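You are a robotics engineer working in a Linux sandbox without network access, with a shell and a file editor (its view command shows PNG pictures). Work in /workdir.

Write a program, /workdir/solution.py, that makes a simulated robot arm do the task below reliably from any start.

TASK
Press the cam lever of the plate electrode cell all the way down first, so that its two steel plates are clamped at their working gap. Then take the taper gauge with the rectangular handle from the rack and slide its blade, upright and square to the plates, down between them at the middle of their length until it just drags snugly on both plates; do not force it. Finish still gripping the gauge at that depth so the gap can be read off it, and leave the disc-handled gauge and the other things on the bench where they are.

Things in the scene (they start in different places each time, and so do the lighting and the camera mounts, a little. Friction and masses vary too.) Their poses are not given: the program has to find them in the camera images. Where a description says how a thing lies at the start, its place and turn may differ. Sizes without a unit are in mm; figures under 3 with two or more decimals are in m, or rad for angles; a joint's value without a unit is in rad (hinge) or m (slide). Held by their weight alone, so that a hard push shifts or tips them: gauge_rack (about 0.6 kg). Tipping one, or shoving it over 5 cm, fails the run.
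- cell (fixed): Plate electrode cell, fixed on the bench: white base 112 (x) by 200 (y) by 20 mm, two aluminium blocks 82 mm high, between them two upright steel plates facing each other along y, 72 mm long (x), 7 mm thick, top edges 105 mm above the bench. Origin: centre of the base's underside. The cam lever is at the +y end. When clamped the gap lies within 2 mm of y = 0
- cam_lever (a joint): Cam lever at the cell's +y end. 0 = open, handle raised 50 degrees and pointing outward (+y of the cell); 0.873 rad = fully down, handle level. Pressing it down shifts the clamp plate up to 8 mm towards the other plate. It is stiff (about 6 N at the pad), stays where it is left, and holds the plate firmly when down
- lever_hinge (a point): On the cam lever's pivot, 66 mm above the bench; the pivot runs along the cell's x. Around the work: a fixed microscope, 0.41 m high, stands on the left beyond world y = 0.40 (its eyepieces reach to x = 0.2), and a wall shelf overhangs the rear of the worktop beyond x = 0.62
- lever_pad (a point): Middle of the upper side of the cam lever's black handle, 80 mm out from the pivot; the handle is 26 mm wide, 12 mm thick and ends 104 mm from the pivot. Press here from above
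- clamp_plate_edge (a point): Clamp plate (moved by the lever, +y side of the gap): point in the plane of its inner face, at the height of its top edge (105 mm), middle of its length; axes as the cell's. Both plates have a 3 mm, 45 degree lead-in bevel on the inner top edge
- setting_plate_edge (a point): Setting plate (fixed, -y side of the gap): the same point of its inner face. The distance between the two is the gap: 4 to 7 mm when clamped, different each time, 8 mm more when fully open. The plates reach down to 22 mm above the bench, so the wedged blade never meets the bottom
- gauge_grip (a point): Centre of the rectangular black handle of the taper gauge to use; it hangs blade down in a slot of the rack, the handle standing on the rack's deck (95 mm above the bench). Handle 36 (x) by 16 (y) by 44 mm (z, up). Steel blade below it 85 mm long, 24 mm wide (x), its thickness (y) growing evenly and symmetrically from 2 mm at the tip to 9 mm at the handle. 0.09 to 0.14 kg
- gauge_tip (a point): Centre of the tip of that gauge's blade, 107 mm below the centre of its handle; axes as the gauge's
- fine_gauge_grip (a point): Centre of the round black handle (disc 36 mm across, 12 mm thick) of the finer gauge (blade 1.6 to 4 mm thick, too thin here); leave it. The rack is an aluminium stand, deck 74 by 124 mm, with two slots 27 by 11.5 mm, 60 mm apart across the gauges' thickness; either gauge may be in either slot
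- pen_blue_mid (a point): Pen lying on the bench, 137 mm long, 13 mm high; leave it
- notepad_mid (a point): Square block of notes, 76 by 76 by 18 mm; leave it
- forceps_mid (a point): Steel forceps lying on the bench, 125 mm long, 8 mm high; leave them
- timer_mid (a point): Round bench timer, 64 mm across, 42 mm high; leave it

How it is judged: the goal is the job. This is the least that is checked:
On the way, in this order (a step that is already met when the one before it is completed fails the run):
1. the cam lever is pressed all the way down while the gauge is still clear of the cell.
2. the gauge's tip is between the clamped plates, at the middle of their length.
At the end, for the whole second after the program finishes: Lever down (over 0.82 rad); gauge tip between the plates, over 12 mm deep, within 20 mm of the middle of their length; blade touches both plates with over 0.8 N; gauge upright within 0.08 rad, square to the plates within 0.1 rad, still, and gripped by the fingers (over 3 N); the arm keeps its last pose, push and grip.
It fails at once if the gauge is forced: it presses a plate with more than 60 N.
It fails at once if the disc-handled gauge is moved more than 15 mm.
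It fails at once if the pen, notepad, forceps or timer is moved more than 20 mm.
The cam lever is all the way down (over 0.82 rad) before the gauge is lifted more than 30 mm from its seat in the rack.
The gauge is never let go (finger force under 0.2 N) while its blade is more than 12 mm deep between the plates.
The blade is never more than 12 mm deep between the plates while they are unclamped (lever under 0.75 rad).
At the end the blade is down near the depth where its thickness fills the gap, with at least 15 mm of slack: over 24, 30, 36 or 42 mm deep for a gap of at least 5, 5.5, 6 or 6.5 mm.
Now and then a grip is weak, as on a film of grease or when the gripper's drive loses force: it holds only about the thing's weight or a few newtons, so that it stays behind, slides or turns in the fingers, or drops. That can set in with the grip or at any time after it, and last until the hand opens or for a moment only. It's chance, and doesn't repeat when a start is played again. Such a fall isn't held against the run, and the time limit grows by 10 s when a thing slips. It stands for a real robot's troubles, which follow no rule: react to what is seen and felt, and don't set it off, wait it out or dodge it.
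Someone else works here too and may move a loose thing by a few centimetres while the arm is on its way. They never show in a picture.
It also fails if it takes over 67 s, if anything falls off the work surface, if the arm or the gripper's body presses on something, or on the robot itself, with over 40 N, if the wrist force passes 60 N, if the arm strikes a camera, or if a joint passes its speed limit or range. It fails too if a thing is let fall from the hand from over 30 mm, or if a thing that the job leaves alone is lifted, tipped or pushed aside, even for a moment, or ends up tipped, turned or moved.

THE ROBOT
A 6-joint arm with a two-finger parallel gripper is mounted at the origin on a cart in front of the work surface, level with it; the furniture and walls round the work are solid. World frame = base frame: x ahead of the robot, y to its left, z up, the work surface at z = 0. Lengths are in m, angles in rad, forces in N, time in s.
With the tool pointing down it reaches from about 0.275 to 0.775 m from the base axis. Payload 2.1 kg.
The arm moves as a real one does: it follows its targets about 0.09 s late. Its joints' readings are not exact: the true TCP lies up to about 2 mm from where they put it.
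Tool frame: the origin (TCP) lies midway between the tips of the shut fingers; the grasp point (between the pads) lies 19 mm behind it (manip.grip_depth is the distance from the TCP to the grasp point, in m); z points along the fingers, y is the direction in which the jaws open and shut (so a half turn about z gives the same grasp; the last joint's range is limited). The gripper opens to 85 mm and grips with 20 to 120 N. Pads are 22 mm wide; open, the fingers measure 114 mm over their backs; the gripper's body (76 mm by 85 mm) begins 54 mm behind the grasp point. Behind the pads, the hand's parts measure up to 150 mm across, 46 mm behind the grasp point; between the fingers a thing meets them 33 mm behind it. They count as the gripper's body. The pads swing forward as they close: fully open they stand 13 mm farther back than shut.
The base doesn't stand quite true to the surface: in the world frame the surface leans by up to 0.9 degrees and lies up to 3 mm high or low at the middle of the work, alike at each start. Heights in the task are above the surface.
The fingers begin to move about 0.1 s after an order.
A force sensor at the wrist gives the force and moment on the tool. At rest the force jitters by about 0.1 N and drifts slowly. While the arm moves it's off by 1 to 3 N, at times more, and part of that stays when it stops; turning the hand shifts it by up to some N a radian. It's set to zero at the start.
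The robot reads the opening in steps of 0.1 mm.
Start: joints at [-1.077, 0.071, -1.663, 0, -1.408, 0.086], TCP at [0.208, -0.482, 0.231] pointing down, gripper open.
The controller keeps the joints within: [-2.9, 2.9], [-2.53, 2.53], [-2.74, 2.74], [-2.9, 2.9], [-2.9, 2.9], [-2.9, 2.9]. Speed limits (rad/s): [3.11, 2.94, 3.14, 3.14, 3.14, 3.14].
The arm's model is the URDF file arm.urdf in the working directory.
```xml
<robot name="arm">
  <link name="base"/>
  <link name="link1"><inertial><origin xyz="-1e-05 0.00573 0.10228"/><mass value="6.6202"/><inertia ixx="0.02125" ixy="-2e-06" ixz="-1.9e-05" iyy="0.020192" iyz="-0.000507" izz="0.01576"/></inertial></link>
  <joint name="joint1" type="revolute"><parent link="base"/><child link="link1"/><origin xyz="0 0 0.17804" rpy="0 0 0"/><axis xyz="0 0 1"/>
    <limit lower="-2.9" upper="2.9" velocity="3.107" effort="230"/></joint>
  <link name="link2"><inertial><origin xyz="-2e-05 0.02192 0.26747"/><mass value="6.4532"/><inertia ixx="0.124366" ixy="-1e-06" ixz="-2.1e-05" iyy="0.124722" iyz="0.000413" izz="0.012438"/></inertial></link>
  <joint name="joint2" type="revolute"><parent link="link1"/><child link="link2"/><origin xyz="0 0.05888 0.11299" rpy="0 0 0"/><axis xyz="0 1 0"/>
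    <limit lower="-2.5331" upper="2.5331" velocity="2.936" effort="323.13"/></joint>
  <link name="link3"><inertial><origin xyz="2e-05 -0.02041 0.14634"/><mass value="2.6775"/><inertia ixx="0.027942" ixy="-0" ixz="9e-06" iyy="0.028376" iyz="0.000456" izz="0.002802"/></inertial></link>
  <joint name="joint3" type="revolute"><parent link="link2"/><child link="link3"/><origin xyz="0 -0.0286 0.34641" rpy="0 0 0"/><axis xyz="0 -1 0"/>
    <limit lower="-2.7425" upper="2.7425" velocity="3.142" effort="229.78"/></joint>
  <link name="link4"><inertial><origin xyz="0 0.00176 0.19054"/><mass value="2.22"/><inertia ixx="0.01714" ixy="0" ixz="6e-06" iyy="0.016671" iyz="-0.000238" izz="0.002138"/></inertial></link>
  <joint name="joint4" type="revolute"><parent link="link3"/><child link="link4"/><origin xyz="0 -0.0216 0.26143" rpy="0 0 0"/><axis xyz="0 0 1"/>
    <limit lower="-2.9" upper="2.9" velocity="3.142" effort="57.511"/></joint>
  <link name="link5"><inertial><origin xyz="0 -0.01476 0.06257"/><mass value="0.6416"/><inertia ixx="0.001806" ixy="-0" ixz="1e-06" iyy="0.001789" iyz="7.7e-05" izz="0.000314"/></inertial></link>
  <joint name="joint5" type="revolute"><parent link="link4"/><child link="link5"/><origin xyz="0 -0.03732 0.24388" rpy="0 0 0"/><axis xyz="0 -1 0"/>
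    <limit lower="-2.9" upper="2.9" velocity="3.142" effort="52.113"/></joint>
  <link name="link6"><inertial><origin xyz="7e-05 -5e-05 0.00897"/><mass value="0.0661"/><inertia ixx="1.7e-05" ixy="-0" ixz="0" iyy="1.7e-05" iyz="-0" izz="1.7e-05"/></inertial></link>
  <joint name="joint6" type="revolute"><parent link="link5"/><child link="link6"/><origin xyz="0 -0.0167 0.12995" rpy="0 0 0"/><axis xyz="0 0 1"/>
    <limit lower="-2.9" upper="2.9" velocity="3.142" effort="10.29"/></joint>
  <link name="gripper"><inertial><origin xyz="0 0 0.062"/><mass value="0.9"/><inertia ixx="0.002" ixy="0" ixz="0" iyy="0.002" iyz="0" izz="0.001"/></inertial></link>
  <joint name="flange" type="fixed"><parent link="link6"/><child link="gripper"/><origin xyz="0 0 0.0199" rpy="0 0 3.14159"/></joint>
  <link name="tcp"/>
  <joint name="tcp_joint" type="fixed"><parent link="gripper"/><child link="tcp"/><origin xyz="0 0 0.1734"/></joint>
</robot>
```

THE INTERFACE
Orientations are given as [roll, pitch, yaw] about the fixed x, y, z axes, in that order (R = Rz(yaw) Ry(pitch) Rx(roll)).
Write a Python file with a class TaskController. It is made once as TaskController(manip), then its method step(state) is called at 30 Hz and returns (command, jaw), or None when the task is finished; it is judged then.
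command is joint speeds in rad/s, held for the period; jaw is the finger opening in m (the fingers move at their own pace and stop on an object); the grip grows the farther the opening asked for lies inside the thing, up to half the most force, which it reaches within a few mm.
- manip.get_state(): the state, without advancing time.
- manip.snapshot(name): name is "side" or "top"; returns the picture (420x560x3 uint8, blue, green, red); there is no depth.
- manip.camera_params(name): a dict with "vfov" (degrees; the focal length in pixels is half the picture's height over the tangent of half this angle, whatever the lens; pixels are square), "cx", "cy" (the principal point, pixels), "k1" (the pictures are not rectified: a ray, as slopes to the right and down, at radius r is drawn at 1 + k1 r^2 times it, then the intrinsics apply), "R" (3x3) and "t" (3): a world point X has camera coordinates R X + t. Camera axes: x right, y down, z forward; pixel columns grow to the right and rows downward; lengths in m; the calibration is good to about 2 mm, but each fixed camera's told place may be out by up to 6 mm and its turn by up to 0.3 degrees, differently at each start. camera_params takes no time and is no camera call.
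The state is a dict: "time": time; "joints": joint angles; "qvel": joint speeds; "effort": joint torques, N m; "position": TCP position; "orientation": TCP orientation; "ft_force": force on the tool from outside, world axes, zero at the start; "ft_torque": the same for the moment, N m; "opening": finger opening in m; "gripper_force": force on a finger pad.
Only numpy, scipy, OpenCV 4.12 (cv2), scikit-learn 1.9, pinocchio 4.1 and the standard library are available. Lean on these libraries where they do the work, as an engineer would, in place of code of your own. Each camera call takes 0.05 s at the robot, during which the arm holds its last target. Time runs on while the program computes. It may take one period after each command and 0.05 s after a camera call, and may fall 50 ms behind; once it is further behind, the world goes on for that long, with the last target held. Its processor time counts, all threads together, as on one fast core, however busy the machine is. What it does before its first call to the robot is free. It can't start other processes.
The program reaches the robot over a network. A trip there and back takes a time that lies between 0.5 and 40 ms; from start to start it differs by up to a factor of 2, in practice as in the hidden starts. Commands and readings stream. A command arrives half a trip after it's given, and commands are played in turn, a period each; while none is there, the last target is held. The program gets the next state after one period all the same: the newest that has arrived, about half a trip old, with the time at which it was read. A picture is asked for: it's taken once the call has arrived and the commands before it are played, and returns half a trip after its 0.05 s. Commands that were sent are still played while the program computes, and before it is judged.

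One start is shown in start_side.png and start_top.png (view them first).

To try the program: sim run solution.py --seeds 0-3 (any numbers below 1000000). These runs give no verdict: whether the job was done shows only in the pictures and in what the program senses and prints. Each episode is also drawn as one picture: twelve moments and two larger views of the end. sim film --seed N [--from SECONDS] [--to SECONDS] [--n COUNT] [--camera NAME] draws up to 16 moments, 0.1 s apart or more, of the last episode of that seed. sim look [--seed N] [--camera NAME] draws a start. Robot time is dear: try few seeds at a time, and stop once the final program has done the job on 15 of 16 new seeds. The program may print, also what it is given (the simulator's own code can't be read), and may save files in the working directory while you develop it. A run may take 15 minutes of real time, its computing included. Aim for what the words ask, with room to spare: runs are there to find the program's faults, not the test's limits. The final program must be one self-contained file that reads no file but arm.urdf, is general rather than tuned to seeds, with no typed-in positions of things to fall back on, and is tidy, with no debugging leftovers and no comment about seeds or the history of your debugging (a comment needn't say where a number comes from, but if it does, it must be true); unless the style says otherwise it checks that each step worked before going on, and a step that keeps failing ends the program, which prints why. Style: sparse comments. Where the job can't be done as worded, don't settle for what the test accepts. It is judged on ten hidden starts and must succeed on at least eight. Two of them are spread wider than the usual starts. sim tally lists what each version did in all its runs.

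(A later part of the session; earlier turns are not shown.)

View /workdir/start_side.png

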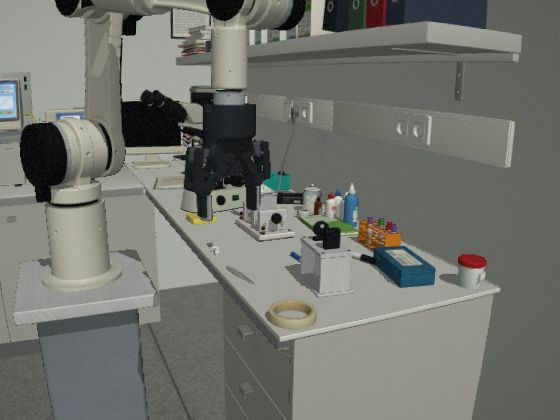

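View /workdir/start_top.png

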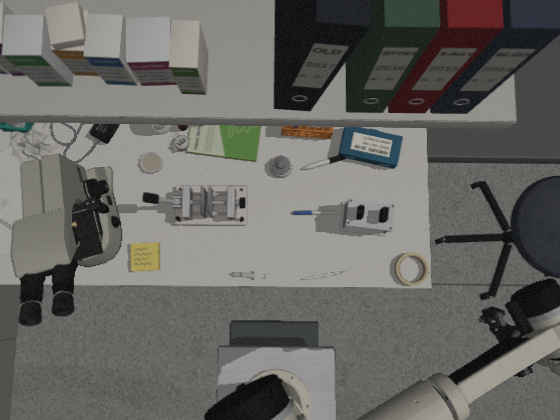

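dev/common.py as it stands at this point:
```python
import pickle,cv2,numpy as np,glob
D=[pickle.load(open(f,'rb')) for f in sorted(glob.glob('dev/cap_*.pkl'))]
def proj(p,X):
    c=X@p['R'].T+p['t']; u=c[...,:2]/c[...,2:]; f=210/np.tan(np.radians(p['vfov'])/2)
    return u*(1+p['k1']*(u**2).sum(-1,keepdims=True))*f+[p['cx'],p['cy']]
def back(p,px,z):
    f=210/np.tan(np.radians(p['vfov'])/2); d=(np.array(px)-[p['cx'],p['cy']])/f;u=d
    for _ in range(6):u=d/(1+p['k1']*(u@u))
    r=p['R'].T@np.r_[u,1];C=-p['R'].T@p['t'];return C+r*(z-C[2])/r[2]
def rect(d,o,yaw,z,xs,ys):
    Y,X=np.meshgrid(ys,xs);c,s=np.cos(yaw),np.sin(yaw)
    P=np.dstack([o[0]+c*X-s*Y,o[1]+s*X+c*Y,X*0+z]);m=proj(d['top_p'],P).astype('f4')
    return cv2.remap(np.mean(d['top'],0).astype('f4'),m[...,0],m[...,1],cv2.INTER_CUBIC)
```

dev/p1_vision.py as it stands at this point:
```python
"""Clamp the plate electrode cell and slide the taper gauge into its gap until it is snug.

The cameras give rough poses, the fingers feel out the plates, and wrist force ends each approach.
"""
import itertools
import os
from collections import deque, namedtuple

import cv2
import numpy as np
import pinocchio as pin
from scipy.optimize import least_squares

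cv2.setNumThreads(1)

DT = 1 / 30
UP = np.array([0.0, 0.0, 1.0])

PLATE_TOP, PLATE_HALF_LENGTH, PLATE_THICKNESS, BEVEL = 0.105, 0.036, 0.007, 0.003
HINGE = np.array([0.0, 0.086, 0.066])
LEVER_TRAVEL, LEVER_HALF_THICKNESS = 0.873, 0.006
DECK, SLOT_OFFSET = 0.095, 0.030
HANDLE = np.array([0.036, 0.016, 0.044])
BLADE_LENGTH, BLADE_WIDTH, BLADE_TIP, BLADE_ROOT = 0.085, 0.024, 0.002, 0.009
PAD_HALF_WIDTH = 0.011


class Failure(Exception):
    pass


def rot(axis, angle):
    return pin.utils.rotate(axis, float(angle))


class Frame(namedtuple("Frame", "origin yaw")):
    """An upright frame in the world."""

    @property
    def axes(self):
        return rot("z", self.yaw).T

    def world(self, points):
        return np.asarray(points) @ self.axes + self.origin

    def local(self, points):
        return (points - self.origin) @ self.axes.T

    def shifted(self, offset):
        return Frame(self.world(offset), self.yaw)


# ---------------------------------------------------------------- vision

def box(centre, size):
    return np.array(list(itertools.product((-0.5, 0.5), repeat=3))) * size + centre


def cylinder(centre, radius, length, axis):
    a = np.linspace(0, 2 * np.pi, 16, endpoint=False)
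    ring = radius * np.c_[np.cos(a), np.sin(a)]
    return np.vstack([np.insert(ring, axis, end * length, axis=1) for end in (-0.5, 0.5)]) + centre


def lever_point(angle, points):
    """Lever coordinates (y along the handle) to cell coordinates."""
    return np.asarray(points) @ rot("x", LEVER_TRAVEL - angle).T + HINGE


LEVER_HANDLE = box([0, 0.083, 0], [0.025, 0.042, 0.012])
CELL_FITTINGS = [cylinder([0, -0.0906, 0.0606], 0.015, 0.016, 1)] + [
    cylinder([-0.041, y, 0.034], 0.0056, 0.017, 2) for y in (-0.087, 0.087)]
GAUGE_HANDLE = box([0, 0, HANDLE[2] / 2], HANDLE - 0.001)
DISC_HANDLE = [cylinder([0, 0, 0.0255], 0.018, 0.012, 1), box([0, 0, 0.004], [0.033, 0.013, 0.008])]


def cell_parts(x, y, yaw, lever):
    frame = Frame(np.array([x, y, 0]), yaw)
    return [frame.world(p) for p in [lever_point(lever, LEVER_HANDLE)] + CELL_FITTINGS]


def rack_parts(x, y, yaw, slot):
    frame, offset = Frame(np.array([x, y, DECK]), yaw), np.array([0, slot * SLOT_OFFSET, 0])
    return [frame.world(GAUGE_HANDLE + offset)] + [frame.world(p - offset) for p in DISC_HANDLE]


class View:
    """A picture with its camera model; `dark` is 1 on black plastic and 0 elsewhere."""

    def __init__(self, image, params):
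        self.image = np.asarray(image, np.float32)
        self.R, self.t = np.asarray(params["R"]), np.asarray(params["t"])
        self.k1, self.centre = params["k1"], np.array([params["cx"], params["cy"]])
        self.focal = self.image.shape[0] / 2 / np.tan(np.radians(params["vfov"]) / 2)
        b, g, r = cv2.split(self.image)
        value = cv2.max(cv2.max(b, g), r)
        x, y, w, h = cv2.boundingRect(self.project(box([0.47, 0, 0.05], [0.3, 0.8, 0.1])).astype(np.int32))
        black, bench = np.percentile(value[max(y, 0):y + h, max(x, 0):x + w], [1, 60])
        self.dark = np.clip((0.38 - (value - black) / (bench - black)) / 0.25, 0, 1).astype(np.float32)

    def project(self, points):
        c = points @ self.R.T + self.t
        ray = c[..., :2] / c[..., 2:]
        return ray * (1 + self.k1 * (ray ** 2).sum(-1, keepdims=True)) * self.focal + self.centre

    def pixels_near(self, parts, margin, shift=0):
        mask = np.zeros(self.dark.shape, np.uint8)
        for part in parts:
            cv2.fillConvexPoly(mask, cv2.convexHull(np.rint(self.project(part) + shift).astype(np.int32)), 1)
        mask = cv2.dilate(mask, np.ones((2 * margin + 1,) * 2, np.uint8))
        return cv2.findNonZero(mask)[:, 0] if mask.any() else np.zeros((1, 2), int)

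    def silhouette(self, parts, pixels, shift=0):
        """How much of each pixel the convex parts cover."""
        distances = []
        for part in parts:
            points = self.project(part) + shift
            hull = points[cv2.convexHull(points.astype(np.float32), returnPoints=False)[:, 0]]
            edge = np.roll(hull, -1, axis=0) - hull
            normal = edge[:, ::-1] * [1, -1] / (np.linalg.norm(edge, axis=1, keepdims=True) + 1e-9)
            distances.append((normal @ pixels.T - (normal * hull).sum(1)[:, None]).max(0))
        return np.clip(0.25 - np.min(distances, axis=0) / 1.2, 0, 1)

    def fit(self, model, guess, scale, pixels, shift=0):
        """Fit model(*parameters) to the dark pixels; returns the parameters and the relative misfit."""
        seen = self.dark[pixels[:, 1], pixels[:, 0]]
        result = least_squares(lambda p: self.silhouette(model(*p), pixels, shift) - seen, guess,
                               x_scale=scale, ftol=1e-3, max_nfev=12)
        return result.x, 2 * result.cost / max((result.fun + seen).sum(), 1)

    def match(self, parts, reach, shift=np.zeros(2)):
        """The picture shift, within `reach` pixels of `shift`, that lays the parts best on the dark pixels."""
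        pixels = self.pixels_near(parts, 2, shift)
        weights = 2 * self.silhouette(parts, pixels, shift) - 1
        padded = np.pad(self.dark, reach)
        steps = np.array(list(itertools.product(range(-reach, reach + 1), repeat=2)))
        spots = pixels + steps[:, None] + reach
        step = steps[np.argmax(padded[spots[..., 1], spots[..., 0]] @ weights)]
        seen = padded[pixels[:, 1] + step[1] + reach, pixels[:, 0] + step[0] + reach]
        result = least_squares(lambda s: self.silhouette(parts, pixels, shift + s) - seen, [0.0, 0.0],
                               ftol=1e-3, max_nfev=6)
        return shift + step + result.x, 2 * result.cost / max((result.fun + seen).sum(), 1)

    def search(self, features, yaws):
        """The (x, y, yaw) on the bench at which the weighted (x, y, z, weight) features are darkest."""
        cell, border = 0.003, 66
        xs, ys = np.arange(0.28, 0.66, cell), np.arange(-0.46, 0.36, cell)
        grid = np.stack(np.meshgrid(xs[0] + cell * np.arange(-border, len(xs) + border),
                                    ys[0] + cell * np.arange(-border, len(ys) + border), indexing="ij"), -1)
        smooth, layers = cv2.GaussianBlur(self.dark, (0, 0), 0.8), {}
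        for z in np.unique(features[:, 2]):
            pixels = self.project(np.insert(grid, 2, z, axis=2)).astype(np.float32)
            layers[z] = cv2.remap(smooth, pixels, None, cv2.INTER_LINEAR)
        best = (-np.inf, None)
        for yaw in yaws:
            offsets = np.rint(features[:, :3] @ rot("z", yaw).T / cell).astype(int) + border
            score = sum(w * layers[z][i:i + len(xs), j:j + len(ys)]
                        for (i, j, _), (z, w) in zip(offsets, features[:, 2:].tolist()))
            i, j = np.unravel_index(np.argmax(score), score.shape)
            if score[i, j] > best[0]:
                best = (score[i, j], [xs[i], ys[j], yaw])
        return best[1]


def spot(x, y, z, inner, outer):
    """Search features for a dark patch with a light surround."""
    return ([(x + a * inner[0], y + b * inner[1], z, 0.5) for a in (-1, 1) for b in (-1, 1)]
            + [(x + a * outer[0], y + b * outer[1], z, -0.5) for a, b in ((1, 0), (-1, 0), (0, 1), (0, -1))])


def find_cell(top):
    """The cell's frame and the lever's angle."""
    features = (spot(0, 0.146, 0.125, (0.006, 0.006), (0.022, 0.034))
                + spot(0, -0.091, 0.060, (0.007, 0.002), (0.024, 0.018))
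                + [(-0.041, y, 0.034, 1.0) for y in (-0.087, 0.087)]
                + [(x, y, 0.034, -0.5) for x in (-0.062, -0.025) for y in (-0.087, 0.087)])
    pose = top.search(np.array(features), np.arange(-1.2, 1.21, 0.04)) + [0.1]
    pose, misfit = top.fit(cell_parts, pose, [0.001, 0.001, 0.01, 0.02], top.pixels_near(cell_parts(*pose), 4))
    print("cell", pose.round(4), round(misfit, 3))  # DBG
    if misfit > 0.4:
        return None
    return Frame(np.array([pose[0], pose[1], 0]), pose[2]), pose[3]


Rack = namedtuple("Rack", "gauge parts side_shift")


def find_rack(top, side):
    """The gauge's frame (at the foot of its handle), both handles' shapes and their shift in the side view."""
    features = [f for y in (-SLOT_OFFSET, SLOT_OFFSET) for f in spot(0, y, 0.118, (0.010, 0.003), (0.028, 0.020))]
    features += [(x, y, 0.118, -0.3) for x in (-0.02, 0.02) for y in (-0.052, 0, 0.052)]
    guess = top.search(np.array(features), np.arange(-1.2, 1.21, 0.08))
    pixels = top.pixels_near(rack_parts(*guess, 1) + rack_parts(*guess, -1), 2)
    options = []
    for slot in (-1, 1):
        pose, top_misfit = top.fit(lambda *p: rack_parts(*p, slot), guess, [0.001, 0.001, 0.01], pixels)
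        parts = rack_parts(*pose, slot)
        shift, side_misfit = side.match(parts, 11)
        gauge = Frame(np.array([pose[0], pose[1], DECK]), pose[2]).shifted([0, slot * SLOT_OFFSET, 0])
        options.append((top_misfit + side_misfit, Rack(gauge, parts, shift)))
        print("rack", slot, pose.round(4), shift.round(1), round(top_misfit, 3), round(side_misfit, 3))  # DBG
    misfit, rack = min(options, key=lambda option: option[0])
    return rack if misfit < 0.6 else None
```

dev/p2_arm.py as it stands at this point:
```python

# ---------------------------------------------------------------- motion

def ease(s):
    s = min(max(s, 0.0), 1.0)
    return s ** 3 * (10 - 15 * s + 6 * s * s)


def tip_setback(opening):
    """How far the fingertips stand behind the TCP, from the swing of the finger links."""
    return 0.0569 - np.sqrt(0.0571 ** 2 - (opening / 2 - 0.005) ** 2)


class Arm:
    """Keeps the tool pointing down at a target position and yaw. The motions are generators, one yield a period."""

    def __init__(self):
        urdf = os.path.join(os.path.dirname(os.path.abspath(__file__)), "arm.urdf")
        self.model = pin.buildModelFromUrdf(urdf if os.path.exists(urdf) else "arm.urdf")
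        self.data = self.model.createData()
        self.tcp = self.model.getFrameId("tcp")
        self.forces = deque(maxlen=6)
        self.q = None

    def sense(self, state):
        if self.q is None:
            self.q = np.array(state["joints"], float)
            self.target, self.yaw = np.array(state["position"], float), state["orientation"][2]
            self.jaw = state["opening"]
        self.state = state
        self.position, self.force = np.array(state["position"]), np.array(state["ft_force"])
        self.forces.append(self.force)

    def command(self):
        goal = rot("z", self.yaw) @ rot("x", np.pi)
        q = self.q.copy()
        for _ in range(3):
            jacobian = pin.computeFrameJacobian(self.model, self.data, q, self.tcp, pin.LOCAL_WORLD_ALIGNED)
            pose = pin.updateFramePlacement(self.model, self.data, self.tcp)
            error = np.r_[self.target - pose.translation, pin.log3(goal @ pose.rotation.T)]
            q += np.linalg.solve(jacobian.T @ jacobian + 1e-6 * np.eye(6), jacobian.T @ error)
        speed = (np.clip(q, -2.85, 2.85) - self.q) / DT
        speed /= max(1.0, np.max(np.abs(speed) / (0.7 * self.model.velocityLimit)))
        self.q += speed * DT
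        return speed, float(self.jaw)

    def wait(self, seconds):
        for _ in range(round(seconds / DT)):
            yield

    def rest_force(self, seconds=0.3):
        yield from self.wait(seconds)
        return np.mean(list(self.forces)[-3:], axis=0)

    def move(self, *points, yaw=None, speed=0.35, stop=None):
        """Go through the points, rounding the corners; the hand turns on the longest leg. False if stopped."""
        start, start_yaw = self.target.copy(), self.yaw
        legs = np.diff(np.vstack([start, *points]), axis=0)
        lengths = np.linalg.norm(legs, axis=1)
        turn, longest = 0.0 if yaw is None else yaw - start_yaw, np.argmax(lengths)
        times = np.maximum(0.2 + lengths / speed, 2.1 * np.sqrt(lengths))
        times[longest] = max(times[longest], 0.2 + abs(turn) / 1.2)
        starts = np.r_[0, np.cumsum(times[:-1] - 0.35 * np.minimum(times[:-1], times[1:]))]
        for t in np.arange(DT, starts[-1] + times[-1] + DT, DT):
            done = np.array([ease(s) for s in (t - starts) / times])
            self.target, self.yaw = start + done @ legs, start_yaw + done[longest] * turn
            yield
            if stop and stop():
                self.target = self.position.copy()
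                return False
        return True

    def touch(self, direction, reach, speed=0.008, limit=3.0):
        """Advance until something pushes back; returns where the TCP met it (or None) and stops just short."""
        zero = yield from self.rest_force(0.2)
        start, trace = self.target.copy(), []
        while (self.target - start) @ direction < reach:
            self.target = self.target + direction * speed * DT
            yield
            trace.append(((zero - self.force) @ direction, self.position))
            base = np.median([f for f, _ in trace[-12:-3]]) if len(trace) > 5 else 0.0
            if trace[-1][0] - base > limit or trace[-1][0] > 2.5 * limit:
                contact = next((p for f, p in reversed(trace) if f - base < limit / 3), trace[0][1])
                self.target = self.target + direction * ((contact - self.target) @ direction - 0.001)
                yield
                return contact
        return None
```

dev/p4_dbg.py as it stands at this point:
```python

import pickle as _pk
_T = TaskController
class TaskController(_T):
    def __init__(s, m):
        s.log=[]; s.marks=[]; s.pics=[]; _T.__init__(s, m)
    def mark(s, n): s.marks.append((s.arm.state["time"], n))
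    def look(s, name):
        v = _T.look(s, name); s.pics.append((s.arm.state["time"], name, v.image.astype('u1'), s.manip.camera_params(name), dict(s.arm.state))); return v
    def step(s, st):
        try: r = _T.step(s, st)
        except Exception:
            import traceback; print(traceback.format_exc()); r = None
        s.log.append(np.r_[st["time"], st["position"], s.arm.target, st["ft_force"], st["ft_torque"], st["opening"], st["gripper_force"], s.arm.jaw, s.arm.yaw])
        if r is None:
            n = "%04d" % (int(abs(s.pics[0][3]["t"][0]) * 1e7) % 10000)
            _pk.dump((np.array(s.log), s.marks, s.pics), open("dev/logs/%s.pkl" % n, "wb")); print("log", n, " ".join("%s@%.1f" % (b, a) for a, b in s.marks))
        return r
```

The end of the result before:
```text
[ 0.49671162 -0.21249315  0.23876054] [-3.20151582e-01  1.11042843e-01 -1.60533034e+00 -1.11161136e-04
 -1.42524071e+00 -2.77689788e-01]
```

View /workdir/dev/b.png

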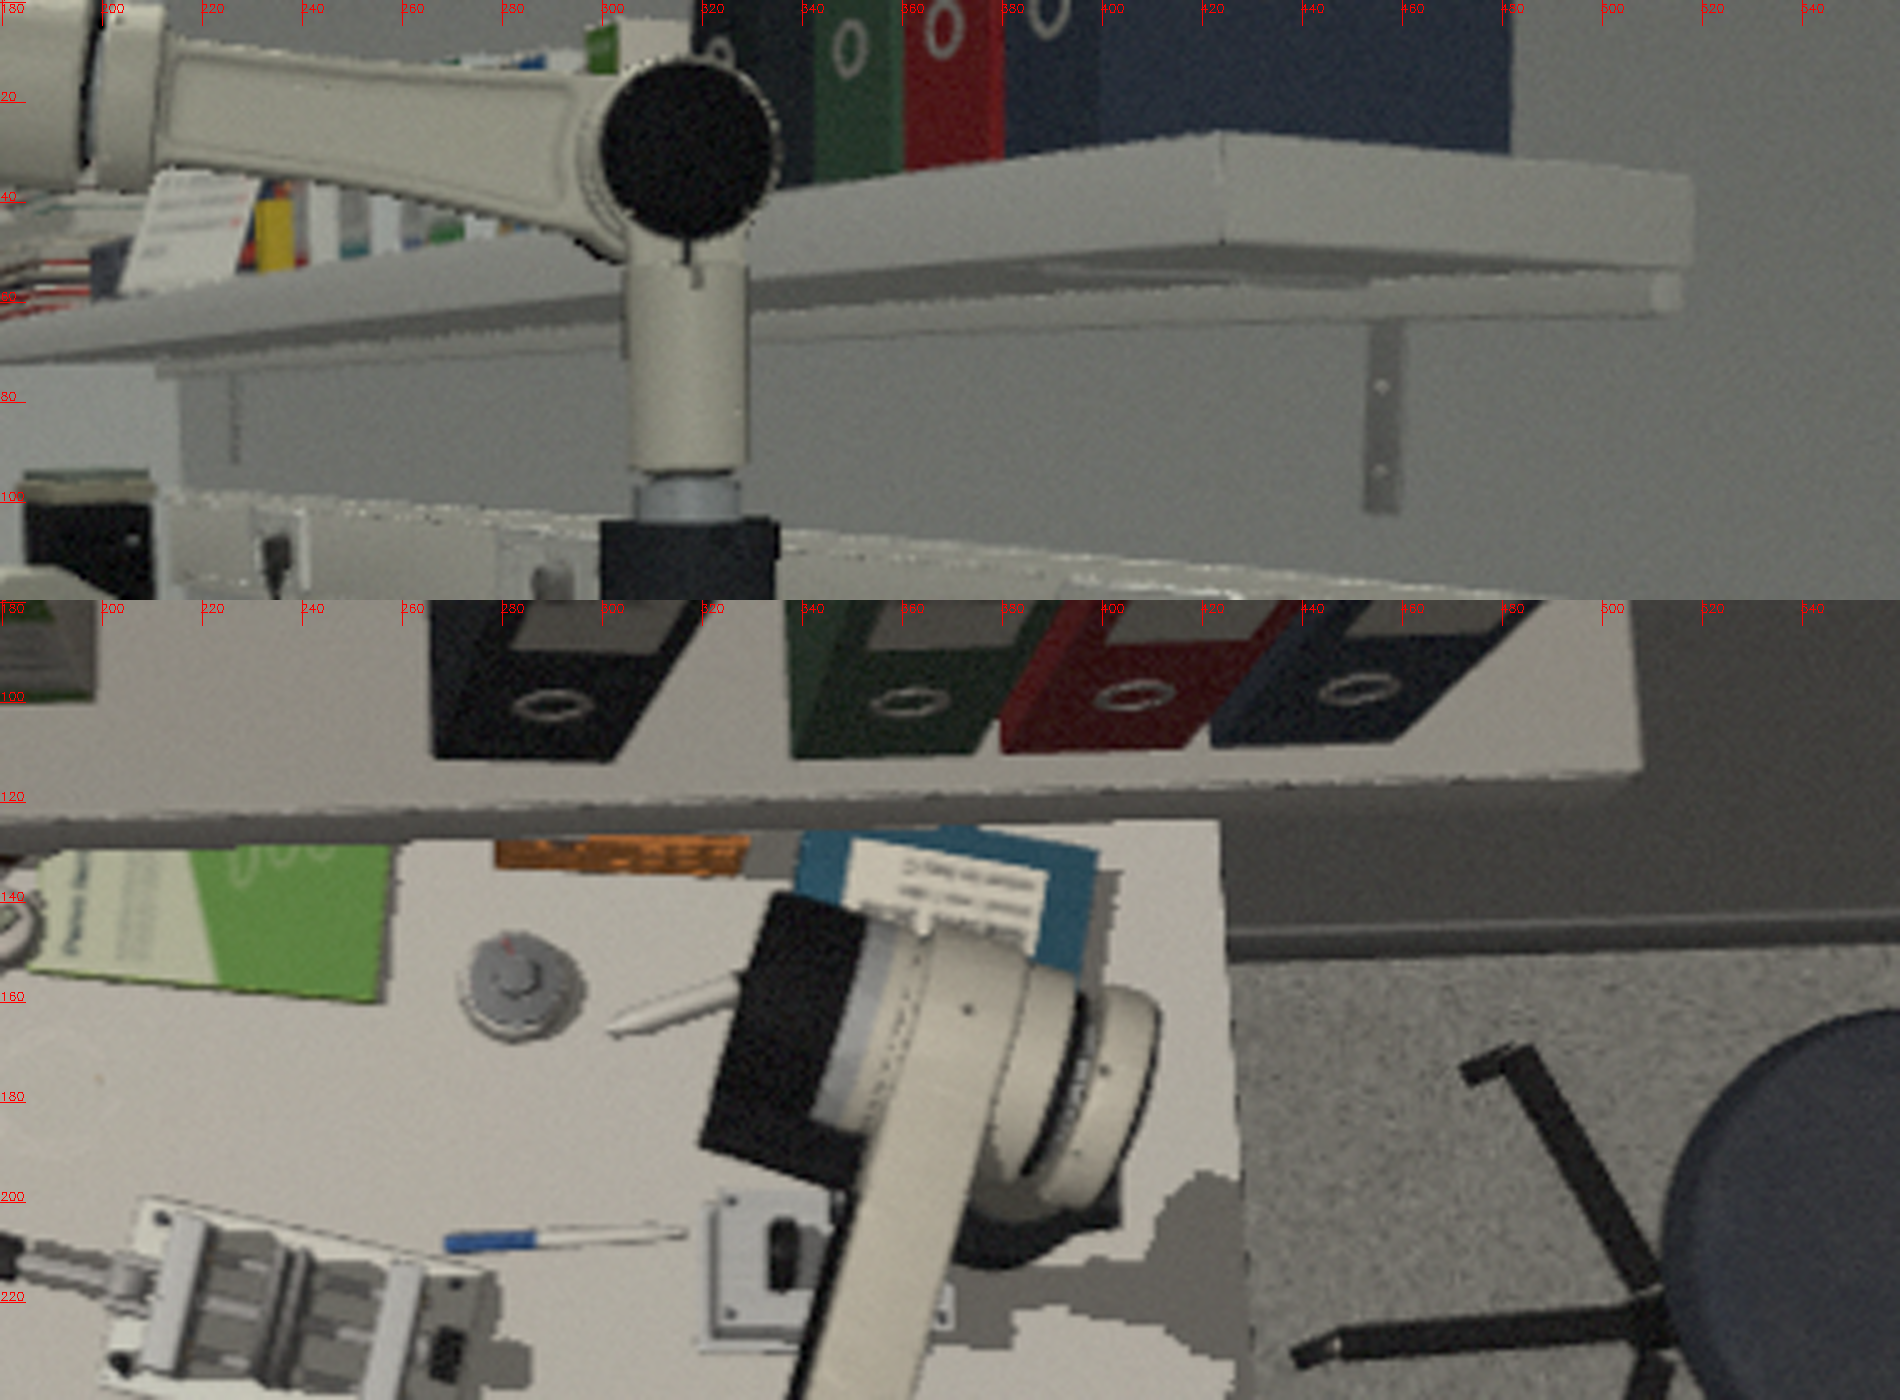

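```bash
cd /workdir; cat > dev/t.py <<'E'
from common import *
from scipy.optimize import least_squares
L,M,P=pickle.load(open('dev/logs/9900.pkl','rb'))
S=[p for p in P if p[1]=='side'][5];T=[p for p in P if p[1]=='top'][6]
for a,b in(((423.5,26),(507.5,113.5)),((424,48),(499,119.5))):
    r=least_squares(lambda X:np.r_[proj(S[3],X)-a,proj(T[3],X)-b],[.6,-.4,.6]);print(r.x,r.fun)
q=S[4]['joints'][0];p=S[4]['position'];z=p[2]+.3233
for px in((334,138),(319.5,188),(411,163)):
    v=back(T[3],px,z)-p;print(back(T[3],px,z),v[0]*np.cos(q)+v[1]*np.sin(q),-v[0]*np.sin(q)+v[1]*np.cos(q))
E
python3 dev/t.py
```

```text
[ 0.61110245 -0.41021814  0.56032279] [ 1.25839034 -0.68459099 -0.82094813  0.99319   ]
[ 0.61202034 -0.41172035  0.52085095] [ 1.52471312 -0.77883063 -1.0069299   1.26583112]
[ 0.57868647 -0.10504951  0.56206054] 0.04399589112429611 0.12778252594918488
[ 0.49026911 -0.07601808  0.56206054] -0.04906527527665176 0.1275129360745141
[ 0.52937822 -0.23720389  0.56206054] 0.03878346778221127 -0.013174614831329578
```

```bash
cd /workdir; cat > dev/inhand.py <<'E'

BLADE = np.vstack([box([0, 0, 0], [BLADE_WIDTH, BLADE_ROOT, 0]), box([0, 0, -BLADE_LENGTH], [BLADE_WIDTH, BLADE_TIP, 0])])
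FINGERS = box([0, 0, -0.025], [2 * PAD_HALF_WIDTH, 0.036, 0.05])


def place(pose, points):
    return np.asarray(points) @ pose.rotation.T + pose.translation


def find_in_hand(view, background, hand, grip, shift):
    """Fit the gauge's slide and turn between the pads; returns its pose in the hand, or None if it isn't seen."""
    def moved(x, z, turn):
        pivot = np.array([0, 0, -0.015])
        return pin.SE3(rot("y", turn), pivot - rot("y", turn) @ pivot + [x, 0, z]) * grip

    def shapes(p):
        pose = hand * moved(*p)
        return place(pose, BLADE), place(pose, GAUGE_HANDLE)

    below = place(hand, box([0, 0, 0.05], [0.13, 0.02, 0.15]))
    pixels = view.pixels_near([below], 0, shift)
    pixels = pixels[view.silhouette([place(hand, FINGERS)], pixels, shift) == 0]
    seen, empty = (v.image[pixels[:, 1], pixels[:, 0]] for v in (view, background))
    changed = np.linalg.norm(seen - empty, axis=1) > 20

    def residual(p):
        blade, handle = (view.silhouette([shape], pixels, shift, 0)[:, None] for shape in shapes(p))
        blade = blade * (1 - handle)
        drawn = empty * (1 - blade - handle)
        for cover in (blade, handle):
            weight = cover ** 3
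            drawn = drawn + cover * (weight * seen).sum(0) / (weight.sum() + 1e-6)
        error = np.linalg.norm(drawn - seen, axis=1) / 30
        return np.r_[error / np.sqrt(1 + error ** 2), np.array(p) / [0.004, 0.004, 0.03]]

    starts = itertools.product([0], [0, 0.01, 0.02, 0.03], np.arange(-0.4, 0.41, 0.1))
    start = min(starts, key=lambda p: np.sum(residual(p) ** 2))
    result = least_squares(residual, start, x_scale=[0.002, 0.002, 0.03], ftol=1e-3, max_nfev=15)
    cover = view.silhouette(shapes(result.x), pixels, shift, 0) > 0.5
    print("in hand", result.x.round(4), round(result.cost), changed[cover].mean().round(2), cover.sum(), len(pixels))  # DBG
    return moved(*result.x) if changed[cover].mean() > 0.3 else None

E
python3 - <<'E'
import re
s=open('dev/p1_vision.py').read()
s=s.replace('''    def silhouette(self, parts, pixels, shift=0):
        """How much of each pixel the convex parts cover."""''','''    def silhouette(self, parts, pixels, shift=0, shrink=0.3):
        """How much of each pixel the convex parts cover; by default shrunk as the dark patches are."""''')
s=s.replace("np.clip(0.25 - np.min(distances, axis=0) / 1.2, 0, 1)","np.clip(0.5 - (np.min(distances, axis=0) + shrink) / 1.2, 0, 1)")
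s=s.replace("PAD_HALF_WIDTH = 0.011\n","""PAD_HALF_WIDTH = 0.011
SHELF_X, MICROSCOPE_Y = 0.62, 0.40
SNUG_PUSH = 4.0
""")
s=s.replace('''class Failure(Exception):
    pass
''','''class Failure(Exception):
    """The job can't go on."""


class Retry(Exception):
    """A step did not work and is worth another try."""
''')
open('dev/p1_vision.py','w').write(s+open('dev/inhand.py').read())
E
cat > dev/p2_arm.py <<'E'

# ---------------------------------------------------------------- motion

def ease(s):
    s = min(max(s, 0.0), 1.0)
    return s ** 3 * (10 - 15 * s + 6 * s * s)


def tip_setback(opening):
    """How far the fingertips stand behind the TCP, from the swing of the finger links."""
    return 0.0569 - np.sqrt(0.0571 ** 2 - (opening / 2 - 0.005) ** 2)


def hand_down(yaw, back=0.0, right=0.0):
    """Fingers down, jaws along y of a frame of this yaw, the wrist leaning towards that frame's -x and -y."""
    return rot("z", yaw) @ rot("x", right) @ rot("y", -back) @ rot("x", np.pi)


def wrist_clearance(position, rotation):
    """Distance from the wrist housing, which juts out to the arm's left, to the shelf and to the microscope."""
    wrist = position[:2] - 0.323 * rotation[:2, 2]
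    heading = np.arctan2(wrist[1], wrist[0]) + np.arcsin(0.045 / max(np.linalg.norm(wrist), 0.1))
    corners = box([0, 0.05, 0], [0.1, 0.16, 0]) @ rot("z", heading).T
    return np.array([SHELF_X, MICROSCOPE_Y]) - wrist - corners[:, :2].max(0)


def leans_for(*places):
    """The least (back, right) lean that keeps the wrist clear at each (position, yaw)."""
    leans = np.zeros(2)
    while leans.max() < 0.6:
        tight = np.min([wrist_clearance(p, hand_down(yaw, *leans)) for p, yaw in places], axis=0) < 0.025
        if not tight.any():
            return leans
        leans += 0.02 * tight
    raise Failure("no room for the wrist beside the shelf or the microscope")


class Arm:
    """Steers the tool to `target` and `rotation`. The motions are generators that yield once a period."""

    def __init__(self):
        urdf = os.path.join(os.path.dirname(os.path.abspath(__file__)), "arm.urdf")
        self.model = pin.buildModelFromUrdf(urdf if os.path.exists(urdf) else "arm.urdf")
        self.data = self.model.createData()
        self.tcp = self.model.getFrameId("tcp")
        self.forces = deque(maxlen=4)
        self.q = None

    def sense(self, state):
        self.time, self.opening, self.grip_force = state["time"], state["opening"], state["gripper_force"]
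        self.position, self.force = np.array(state["position"]), np.array(state["ft_force"])
        self.pose = pin.SE3(pin.rpy.rpyToMatrix(np.array(state["orientation"])), self.position)
        self.forces.append(self.force)
        if self.q is None:
            self.q, self.jaw = np.array(state["joints"], float), self.opening
            self.target, self.rotation = self.position.copy(), self.pose.rotation.copy()

    def command(self):
        q = self.q.copy()
        for _ in range(3):
            jacobian = pin.computeFrameJacobian(self.model, self.data, q, self.tcp, pin.LOCAL_WORLD_ALIGNED)
            pose = pin.updateFramePlacement(self.model, self.data, self.tcp)
            error = np.r_[self.target - pose.translation, pin.log3(self.rotation @ pose.rotation.T)]
            q += np.linalg.solve(jacobian.T @ jacobian + 1e-6 * np.eye(6), jacobian.T @ error)
        speed = (np.clip(q, -2.85, 2.85) - self.q) / DT
        speed /= max(1.0, np.max(np.abs(speed) / (0.7 * self.model.velocityLimit)))
        self.q += speed * DT
        return speed, float(self.jaw)

    def wait(self, seconds):
        for _ in range(round(seconds / DT)):
            yield

    def rest_force(self, seconds=0.35):
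        yield from self.wait(seconds)
        return np.mean(self.forces, axis=0)

    def move(self, *points, rotation=None, speed=0.35, stop=None):
        """Go through the points, rounding the corners; the hand turns on the longest leg. False if stopped."""
        start, start_rotation = self.target.copy(), self.rotation
        legs = np.diff(np.vstack([start, *points]), axis=0)
        lengths = np.linalg.norm(legs, axis=1)
        turn = np.zeros(3) if rotation is None else pin.log3(rotation @ start_rotation.T)
        times, longest = np.maximum(0.2 + lengths / speed, 2.1 * np.sqrt(lengths)), np.argmax(lengths)
        times[longest] = max(times[longest], 0.2 + np.linalg.norm(turn) / 0.9)
        starts = np.r_[0, np.cumsum(times[:-1] - 0.35 * np.minimum(times[:-1], times[1:]))]
        for t in np.arange(DT, starts[-1] + times[-1] + DT, DT):
            done = np.array([ease(s) for s in (t - starts) / times])
            self.target, self.rotation = start + done @ legs, pin.exp3(done[longest] * turn) @ start_rotation
            yield
            if stop and stop():
                self.target = self.position.copy()
                return False
        return True

    def lower(self, point, speed=0.06):
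        """Go down to the point, but stop on anything in the way. False if stopped."""
        zero = np.mean(self.forces, axis=0)
        return (yield from self.move(point, speed=speed, stop=lambda: (self.force - zero)[2] > 6))

    def touch(self, direction, reach, speed=0.01, limit=2.5):
        """Advance until something pushes back; returns where the TCP met it (or None) and stops just short."""
        zero = yield from self.rest_force(0.25)
        start, trace = self.target.copy(), []
        while (self.position - start) @ direction < reach:
            self.target = self.target + direction * speed * DT
            yield
            trace.append(((zero - self.force) @ direction, self.position))
            base = np.median([f for f, _ in trace[-12:-3]]) if len(trace) > 5 else 0.0
            if trace[-1][0] - base > limit or trace[-1][0] > 2.5 * limit:
                contact = next((p for f, p in reversed(trace) if f - base < limit / 2), trace[0][1])
                self.target = self.target + direction * ((contact - self.target) @ direction - 0.001)
                yield
                return contact
        return None

    def give_way(self, force, axis):
        """Drift along the axis with the force, so that it dies away."""
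        push = force @ axis
        self.target = self.target + axis * np.clip(push - np.clip(push, -0.3, 0.3), -6, 6) * 0.0006 * DT

E
cat > dev/p3_task.py <<'E'

# ---------------------------------------------------------------- the job

class TaskController:
    def __init__(self, manip):
        self.manip = manip
        self.arm = Arm()
        self.job = self.run()

    def step(self, state):
        self.arm.sense(state)
        try:
            next(self.job)
        except StopIteration:
            return None
        except Failure as failure:
            print("Stopped:", failure)
            return None
        return self.arm.command()

    def look(self, name):
        return View(self.manip.snapshot(name), self.manip.camera_params(name))

    def run(self):
        yield from self.insist(self.locate_cell, 3)
        yield from self.insist(self.clamp, 2)
        yield from self.insist(self.measure, 4)

    def insist(self, action, tries):
        for _ in range(tries):
            try:
                return (yield from action())
            except Retry as problem:
                reason = problem
                print(f"{self.arm.time:.1f} s: {reason}")
        raise Failure(f"{reason} ({tries} tries)")

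    def locate_cell(self):
        found = find_cell(self.look("top"))
        yield
        if found is None:
            raise Retry("the cell is not seen")
        self.seen_cell, self.lever = found
        self.cell = self.seen_cell

    def clamp(self):
        self.mark("lever")  # DBG
        stop_height = yield from self.press_lever()
        self.mark("feel")  # DBG
        yield from self.feel_plates()
        print("lever", round(stop_height - self.cell.origin[2], 4), "gap", round(self.gap, 4), "err", (self.cell.origin - self.seen_cell.origin).round(4))  # DBG
        if stop_height - self.cell.origin[2] > HINGE[2] + LEVER_HALF_THICKNESS + 0.0035:
            raise Retry("the lever stopped short of its end")
        if not 0.003 < self.gap < 0.008:
            raise Retry(f"the plates feel {self.gap * 1000:.1f} mm apart")

    def press_lever(self):
        """Follow the lever's arc with the shut fingers down to its stop; returns the handle's height there."""
        arm, cell = self.arm, self.cell

        def pad(angle):
            return cell.world(lever_point(angle, [0, 0.080, LEVER_HALF_THICKNESS]))

        rotation = hand_down(cell.yaw, *leans_for((pad(0), cell.yaw), (pad(LEVER_TRAVEL), cell.yaw)))
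        fingertips = box([0, 0, 0], [2 * PAD_HALF_WIDTH, 0.015, 0]) @ rotation.T

        def tcp(angle):
            normal = (lever_point(angle, UP) - HINGE) @ cell.axes
            return pad(angle) - normal * (fingertips @ normal).min()

        arm.jaw, angle = 0.0, self.lever - 0.25
        above = tcp(angle) + 0.035 * UP
        yield from arm.move(np.r_[arm.target[:2], max(arm.target[2], above[2])], above, rotation=rotation)
        yield from arm.move(tcp(angle))
        zero = yield from arm.rest_force(0.2)
        while (arm.force - zero)[2] < 14 and np.linalg.norm(arm.force - zero) < 25:
            if angle > LEVER_TRAVEL + 0.2:
                yield from arm.move(arm.target + 0.09 * UP)
                raise Retry("the lever's stop was not felt")
            angle += (0.45 if angle < LEVER_TRAVEL - 0.13 else 0.11) * DT
            arm.target = tcp(angle)
            yield
        height = arm.position[2] + fingertips[:, 2].min()
        if abs(height - pad(LEVER_TRAVEL)[2]) > 0.012:
            yield from arm.move(arm.target + 0.06 * UP)
            raise Retry("the fingers stuck on the way down with the lever")
        self.cell = cell.shifted([0, 0, height - pad(LEVER_TRAVEL)[2]])
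        return height

    def feel_plates(self):
        """Touch the plates' outer faces, their near ends and their top, which gives the cell's place and the gap."""
        arm, cell = self.arm, self.cell
        x, y, _ = cell.axes
        back = leans_for((cell.origin, cell.yaw))[0]
        corner = PAD_HALF_WIDTH * np.array([np.cos(back), 0, np.sin(back)])

        def touch(direction, reach):
            contact = yield from arm.touch(direction, reach)
            if contact is None:
                yield from arm.move(arm.target + 0.04 * UP)
                raise Retry("the plates were not felt where they were seen")
            return contact

        arm.jaw = 0.054
        above = cell.world([0, 0, PLATE_TOP + 0.02])
        yield from arm.move(np.r_[arm.target[:2], above[2]], above, rotation=hand_down(cell.yaw, back))
        if not (yield from arm.lower(cell.world([0, 0, PLATE_TOP - 0.011 - tip_setback(arm.jaw)]))):
            yield from arm.move(above)
            raise Retry("a finger came down on the plates")
        first = yield from touch(y, 0.036)
        opening = arm.opening
        yield from arm.move(arm.target - y * (opening - 0.026))
        second = yield from touch(-y, 0.012)
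        self.gap = opening - (first - second) @ y - 2 * PLATE_THICKNESS
        cell = cell.shifted([0, cell.local((first + second) / 2)[1], 0])

        clear, start = PLATE_TOP + corner[2] + 0.012, -PLATE_HALF_LENGTH - corner[0] - 0.017
        yield from arm.move(cell.world([0, 0, cell.local(arm.target)[2]]), cell.world([-0.01, 0, clear]))
        arm.jaw = 0.0
        yield from arm.move(cell.world([start, 0, clear]), cell.world([start, 0, PLATE_TOP - 0.008 - corner[2]]))
        contact = yield from touch(x, 0.036)
        cell = cell.shifted([cell.local(contact)[0] + corner[0] + PLATE_HALF_LENGTH, 0, 0])

        clear -= 0.004
        yield from arm.move(arm.target - 0.003 * x, np.r_[(arm.target - 0.003 * x)[:2], cell.origin[2] + clear],
                            cell.world([0, 0, clear - 0.002]))
        contact = yield from touch(-UP, 0.016)
        self.cell = cell.shifted([0, 0, cell.local(contact)[2] - corner[2] - PLATE_TOP])
        yield from arm.move(arm.target + 0.02 * UP)

    def measure(self):
        self.mark("pick")  # DBG
        yield from self.pick()
        self.mark("carry")  # DBG
        yield from self.carry()
        self.mark("insert")  # DBG
        yield from self.insert()

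    def pick(self):
        arm, cell = self.arm, self.cell
        arm.jaw = 0.042
        hover = cell.origin[2] + DECK + HANDLE[2] + 0.035
        if cell.local(arm.target)[1] < -0.05:
            yield from arm.move(np.r_[arm.target[:2], max(hover, arm.target[2])], np.r_[cell.origin[:2], hover])
            yield from arm.wait(0.2)
        rack = find_rack(self.look("top"), self.look("side"))
        if rack is None:
            yield
            raise Retry("the two gauges are not seen in the rack")
        gauge = Frame(rack.gauge.origin + cell.origin - self.seen_cell.origin, rack.gauge.yaw)
        back = leans_for((gauge.origin, gauge.yaw), (cell.origin, cell.yaw))[0]
        rotation = hand_down(gauge.yaw, back)
        low_corner = PAD_HALF_WIDTH * np.sin(back)
        ahead = 0.015 * np.tan(back)
        yield from arm.move(np.r_[arm.target[:2], hover], np.r_[gauge.world([ahead, 0, 0])[:2], hover], rotation=rotation)
        yield from arm.wait(0.1)
        self.mark("hover")  # DBG
        self.background = self.look("side")
        shift, misfit = self.background.match(rack.parts, 12, rack.side_shift)
        print("hover", (shift - rack.side_shift).round(2), round(misfit, 2), "lean", back)  # DBG
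        if np.linalg.norm(shift - rack.side_shift) > 1.5 or misfit > 0.45:
            raise Retry("the rack has been moved")

        if not (yield from arm.lower(gauge.world([ahead, 0, low_corner + 0.006]), speed=0.08)):
            raise Retry("a finger came down on a handle")
        contact = yield from arm.touch(-UP, 0.02)
        if contact is None:
            raise Retry("the rack's deck was not felt")
        gauge = gauge.shifted([0, 0, gauge.local(contact)[2] + tip_setback(arm.opening) * np.cos(back) - low_corner])
        print("deck", gauge.origin[2] - DECK - cell.origin[2])  # DBG
        yield from arm.move(gauge.world([ahead, 0, low_corner + 0.003]))

        self.mark("close")  # DBG
        arm.jaw = 0.028
        zero = yield from arm.rest_force(0.3)
        while arm.jaw > 0.008:
            arm.jaw -= (0.02 if arm.jaw > 0.014 else 0.06) * DT
            arm.give_way(arm.force - zero, gauge.axes[1])
            yield
        for _ in range(8):
            arm.give_way(arm.force - zero, gauge.axes[1])
            yield
        print("grip", arm.opening, round(arm.grip_force, 1), (gauge.axes @ (arm.force - zero)).round(1))  # DBG
        if abs(arm.opening - HANDLE[1]) > 0.002 or arm.grip_force < 20:
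            arm.jaw = 0.042
            yield from arm.wait(0.5)
            raise Retry("the handle is not firmly in the fingers")
        gauge = gauge.shifted([0, gauge.local(arm.position)[1], 0])
        self.seat = gauge
        self.grip = arm.pose.inverse() * pin.SE3(gauge.axes.T, gauge.origin)
        self.side_shift = rack.side_shift + self.background.project(rack.gauge.origin) - self.background.project(gauge.origin)

    def hand_for(self, frame, tip):
        """Position and rotation of the hand that hold the gauge upright in the frame with its tip there."""
        hand = pin.SE3(frame.axes.T, frame.world(tip) + BLADE_LENGTH * UP) * self.grip.inverse()
        return hand.translation.copy(), hand.rotation.copy()

    def carry(self):
        arm = self.arm
        lifted, _ = self.hand_for(self.seat, [0, 0, HANDLE[2] + 0.02])
        over, rotation = self.hand_for(self.cell, [0, 0, PLATE_TOP + 0.04])
        yield from arm.move(lifted, speed=0.15)
        yield from arm.move(over, rotation=rotation, speed=0.25)
        yield from arm.wait(0.25)
        self.dbg_hand = (arm.pose.copy(), self.grip.copy(), self.side_shift)  # DBG
        grip = find_in_hand(self.look("side"), self.background, arm.pose, self.grip, self.side_shift)
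        if grip is None or arm.opening < 0.012:
            raise Failure("lost")
        self.grip = grip

    def insert(self):
        arm, cell = self.arm, self.cell
        position, rotation = self.hand_for(cell, [0, 0, PLATE_TOP + 0.008])
        yield from arm.move(position, rotation=rotation, speed=0.1)
        zero = yield from arm.rest_force()
        snug = BEVEL + BLADE_LENGTH * (self.gap - BLADE_TIP) / (BLADE_ROOT - BLADE_TIP)
        while True:
            depth = (position - arm.position)[2] - 0.008
            force = np.mean(list(arm.forces)[-2:], axis=0) - zero
            if force[2] > SNUG_PUSH or depth > snug + 0.01:
                break
            arm.target = arm.target - UP * DT * (0.025 if 0.004 < depth < snug - 0.014 else 0.012 if depth < 0.004 else 0.006)
            arm.give_way(force, cell.axes[1])
            yield
        self.mark("hold")  # DBG
        for _ in range(15):
            arm.give_way(arm.force - zero, cell.axes[1])
            yield
        print("depth", round(depth, 4), round(snug, 4), (cell.axes @ (arm.force - zero)).round(1), arm.grip_force, cell.local(arm.position - position + cell.origin).round(4))
        self.look("side")
E
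cat > dev/p4_dbg.py <<'E'

import pickle as _pk
_T = TaskController
class TaskController(_T):
    def __init__(s, m):
        s.log=[]; s.marks=[]; s.np=0; s.dbg_hand=None; _T.__init__(s, m)
        s.n = "%04d" % (int(abs(m.camera_params("top")["t"][0]) * 1e7) % 10000); print("log", s.n)
        s.f = open("dev/logs/%s.pics" % s.n, "wb")
    def mark(s, n): s.marks.append((s.arm.time, n))
    def look(s, name):
        v = _T.look(s, name); h = s.dbg_hand and (s.dbg_hand[0].homogeneous, s.dbg_hand[1].homogeneous, s.dbg_hand[2]); s.dbg_hand=None
        _pk.dump((s.arm.time, name, v.image.astype('u1'), s.manip.camera_params(name), h), s.f); s.f.flush(); return v
    def step(s, st):
        try: r = _T.step(s, st)
        except Exception:
            import traceback; print(traceback.format_exc()); r = None
        s.log.append(np.r_[st["time"], st["position"], s.arm.target, st["ft_force"], st["ft_torque"], st["opening"], st["gripper_force"], s.arm.jaw, st["joints"]])
        if r is None or len(s.log) % 15 == 0:
            _pk.dump((np.array(s.log), s.marks, None), open("dev/logs/%s.pkl" % s.n, "wb"))
        if r is None: print(" ".join("%s@%.1f" % (b, a) for a, b in s.marks))
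        return r
E
cat dev/p[1-4]_*.py > dbg.py; time sim run dbg.py --seeds 1-7 | grep -v "drawn"
```

```text
seed 1: ran (34.31 s, 0.14 s of it while the program computed)
  peaks (forces smoothed over 0.04 s; joint_speed as a share of its limit): {'wrist_N': 21.76, 'joint_speed': 0.5}
  printed:
    log 5991
    cell [ 0.4692  0.1033 -0.1485  0.0195] 0.064
    lever 0.0727 gap 0.0056 err [ 0.0039 -0.0067  0.0006]
    rack -1 [ 0.5256 -0.2381 -0.2165] [5.9 3.1] 0.151 0.17
    rack 1 [ 0.5259 -0.2382 -0.2038] [6.2 3.2] 0.03 0.044
    hover [-0.    0.01] 0.05 lean 0.1
    deck -0.002304543597832498
    grip 0.01534 58.3 [-0.4  0.1  0.8]
    in hand [ 0.  0. -0.] 88 0.86 318 2746
    depth 0.0482 0.0466 [-0.5 -0.5  6.5] 59.26706314086914 [ 0.0003  0.0003 -0.0569]
    lever@0.2 feel@6.7 pick@17.8 hover@19.6 close@22.6 carry@24.0 insert@26.9 hold@32.4
seed 2: ran (33.11 s, 0.12 s of it while the program computed)
  peaks (forces smoothed over 0.04 s; joint_speed as a share of its limit): {'wrist_N': 20.29, 'joint_speed': 0.48}
  printed:
    log 9900
    cell [ 0.4848  0.1139 -0.2451  0.0822] 0.146
    lever 0.0725 gap 0.005 err [-0.0058  0.0001  0.0009]
    rack -1 [ 0.5038 -0.1827 -0.0429] [-2.  -0.8] 0.031 0.061
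    rack 1 [ 0.5041 -0.1829 -0.0247] [-1.8 -0.8] 0.127 0.167
    hover [ 0.   -0.01] 0.06 lean 0.0
    deck -0.002174861275615808
    grip 0.01534 58.3 [-0.2  0.1 -0.2]
    in hand [ 0.  0. -0.] 72 0.65 304 2673
    depth 0.0402 0.04 [ 0.2 -0.3  6.3] 59.280638694763184 [ 0.0002  0.0002 -0.049 ]
    lever@0.1 feel@6.5 pick@17.0 hover@18.9 close@21.8 carry@23.2 insert@26.2 hold@31.2
seed 3: ran (34.45 s, 0.15 s of it while the program computed)
  peaks (forces smoothed over 0.04 s; joint_speed as a share of its limit): {'wrist_N': 22.5, 'joint_speed': 0.49}
  printed:
    log 5058
    cell [0.5048 0.1215 0.1917 0.2133] 0.148
    lever 0.0725 gap 0.0051 err [0.     0.0065 0.001 ]
    rack -1 [ 0.447  -0.2351  0.2007] [-0.2  1.9] 0.062 0.087
    rack 1 [ 0.4471 -0.2354  0.203 ] [-0.1  1.7] 0.133 0.229
    hover [-0.13 -0.04] 0.07 lean 0.0
    deck -0.0023936561632229014
    grip 0.01534 58.3 [-0.5  0.5  1.8]
    in hand [ 0.  0. -0.] 63 0.99 242 2290
    depth 0.039 0.0409 [-0.2  0.4  6.6] 59.13282036781311 [ 0.0002  0.0003 -0.0477]
    lever@0.2 feel@6.3 pick@18.2 hover@20.2 close@23.2 carry@24.6 insert@27.8 hold@32.5
seed 4: ran (34.5 s, 0.13 s of it while the program computed)
  peaks (forces smoothed over 0.04 s; joint_speed as a share of its limit): {'wrist_N': 21.09, 'joint_speed': 0.48}
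  printed:
    log 6415
    cell [ 0.5022  0.1195 -0.0311  0.2168] 0.04
    lever 0.0728 gap 0.0068 err [0.0049 0.0001 0.0006]
    rack -1 [ 0.4442 -0.2047  0.2449] [3.3 2. ] 0.047 0.082
    rack 1 [ 0.4442 -0.2051  0.2521] [3.2 1.9] 0.107 0.212
    hover [ 0.03 -0.04] 0.08 lean 0.0
    deck -0.002085023776342232
    grip 0.01534 58.3 [-0.3 -0.4  1.1]
    in hand [ 0.  0. -0.] 116 0.82 279 2516
    depth 0.0601 0.0618 [ 0.  -0.2  6.5] 59.26312565803528 [ 0.0002  0.0005 -0.0688]
    lever@0.2 feel@6.3 pick@17.8 hover@19.7 close@22.6 carry@24.0 insert@27.1 hold@32.6
seed 5: ran (33.68 s, 0.15 s of it while the program computed)
  peaks (forces smoothed over 0.04 s; joint_speed as a share of its limit): {'wrist_N': 21.36, 'joint_speed': 0.47}
  printed:
    log 1692
    cell [ 0.5308  0.0912 -0.1131 -0.0144] 0.043
    lever 0.0722 gap 0.0061 err [0.0008 0.0012 0.0007]
    rack -1 [ 0.4915 -0.2556 -0.1182] [-0.4 -0.5] 0.158 0.157
    rack 1 [ 0.491  -0.2552 -0.1038] [ 0.4 -0.4] 0.052 0.049
    hover [-0.06 -0.01] 0.05 lean 0.0
    deck -0.0018392491985374654
    grip 0.01534 58.3 [-0.4 -0.2  1.3]
    in hand [ 0.  0. -0.] 97 0.88 308 2608
    depth 0.0479 0.0527 [-0.3  0.2  6.5] 59.2208594083786 [ 0.0002  0.0003 -0.0565]
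    lever@0.2 feel@6.8 pick@18.0 hover@19.8 close@22.7 carry@24.1 insert@27.0 hold@31.8
seed 6: ran (34.28 s, 0.14 s of it while the program computed)
  peaks (forces smoothed over 0.04 s; joint_speed as a share of its limit): {'wrist_N': 21.84, 'joint_speed': 0.47}
  printed:
    log 3729
    cell [0.506  0.1633 0.2226 0.1875] 0.057
    lever 0.0725 gap 0.0048 err [-0.0008  0.0028  0.0012]
    rack -1 [ 0.5115 -0.3252  0.213 ] [-0.6 -1.2] 0.12 0.225
    rack 1 [ 0.5115 -0.3249  0.2111] [-0.3 -0.9] 0.055 0.086
    hover [-0.01  0.  ] 0.08 lean 0.04
    deck -0.0031031159012993442
    grip 0.01534 58.3 [-0.1 -0.1 -0.1]
    in hand [ 0.  0. -0.] 72 0.63 241 2151
    depth 0.0339 0.037 [0.5 0.7 5.9] 58.94935190677643 [ 0.0002  0.0001 -0.0426]
    lever@0.2 feel@6.4 pick@17.9 hover@20.1 close@23.1 carry@24.5 insert@28.1 hold@32.4
seed 7: ran (41.26 s, 0.19 s of it while the program computed)
  peaks (forces smoothed over 0.04 s; joint_speed as a share of its limit): {'wrist_N': 21.13, 'joint_speed': 0.48}
  printed:
    log 0603
    cell [ 0.494   0.1236 -0.1603  0.1535] 0.072
    lever 0.0724 gap 0.0048 err [-0.0018 -0.0001  0.001 ]
    rack -1 [ 0.4915 -0.2148 -0.2186] [-3.3  0.8] 0.142 0.161
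    rack 1 [ 0.4914 -0.2146 -0.201 ] [-2.8  1. ] 0.043 0.068
    hover [-0.07 -0.05] 0.05 lean 0.0
    deck -0.002047764293194032
    grip 0.01593 7.0 [-0.1  0.1 -0.6]
    24.2 s: the handle is not firmly in the fingers
    rack -1 [ 0.4913 -0.215  -0.2122] [-3.2  0.8] 0.151 0.16
    rack 1 [ 0.4912 -0.2148 -0.1975] [-2.8  1. ] 0.051 0.068
    hover [-0.07 -0.03] 0.06 lean 0.0
    deck -0.00207651690717775
    grip 0.01534 58.3 [ 0.  -0.1 -0. ]
    in hand [ 0.  0. -0.] 70 0.88 293 2491
    depth 0.0351 0.0374 [ 0.1 -0.2  6.5] 59.23860847949982 [ 0.0002  0.0003 -0.0438]
    lever@0.2 feel@6.5 pick@17.6 hover@19.4 close@22.3 pick@24.2 hover@27.6 close@30.5 carry@31.9 insert@34.8 hold@39.4
7 run

real	1m27.775s
user	0m0.020s
sys	0m0.013s
```

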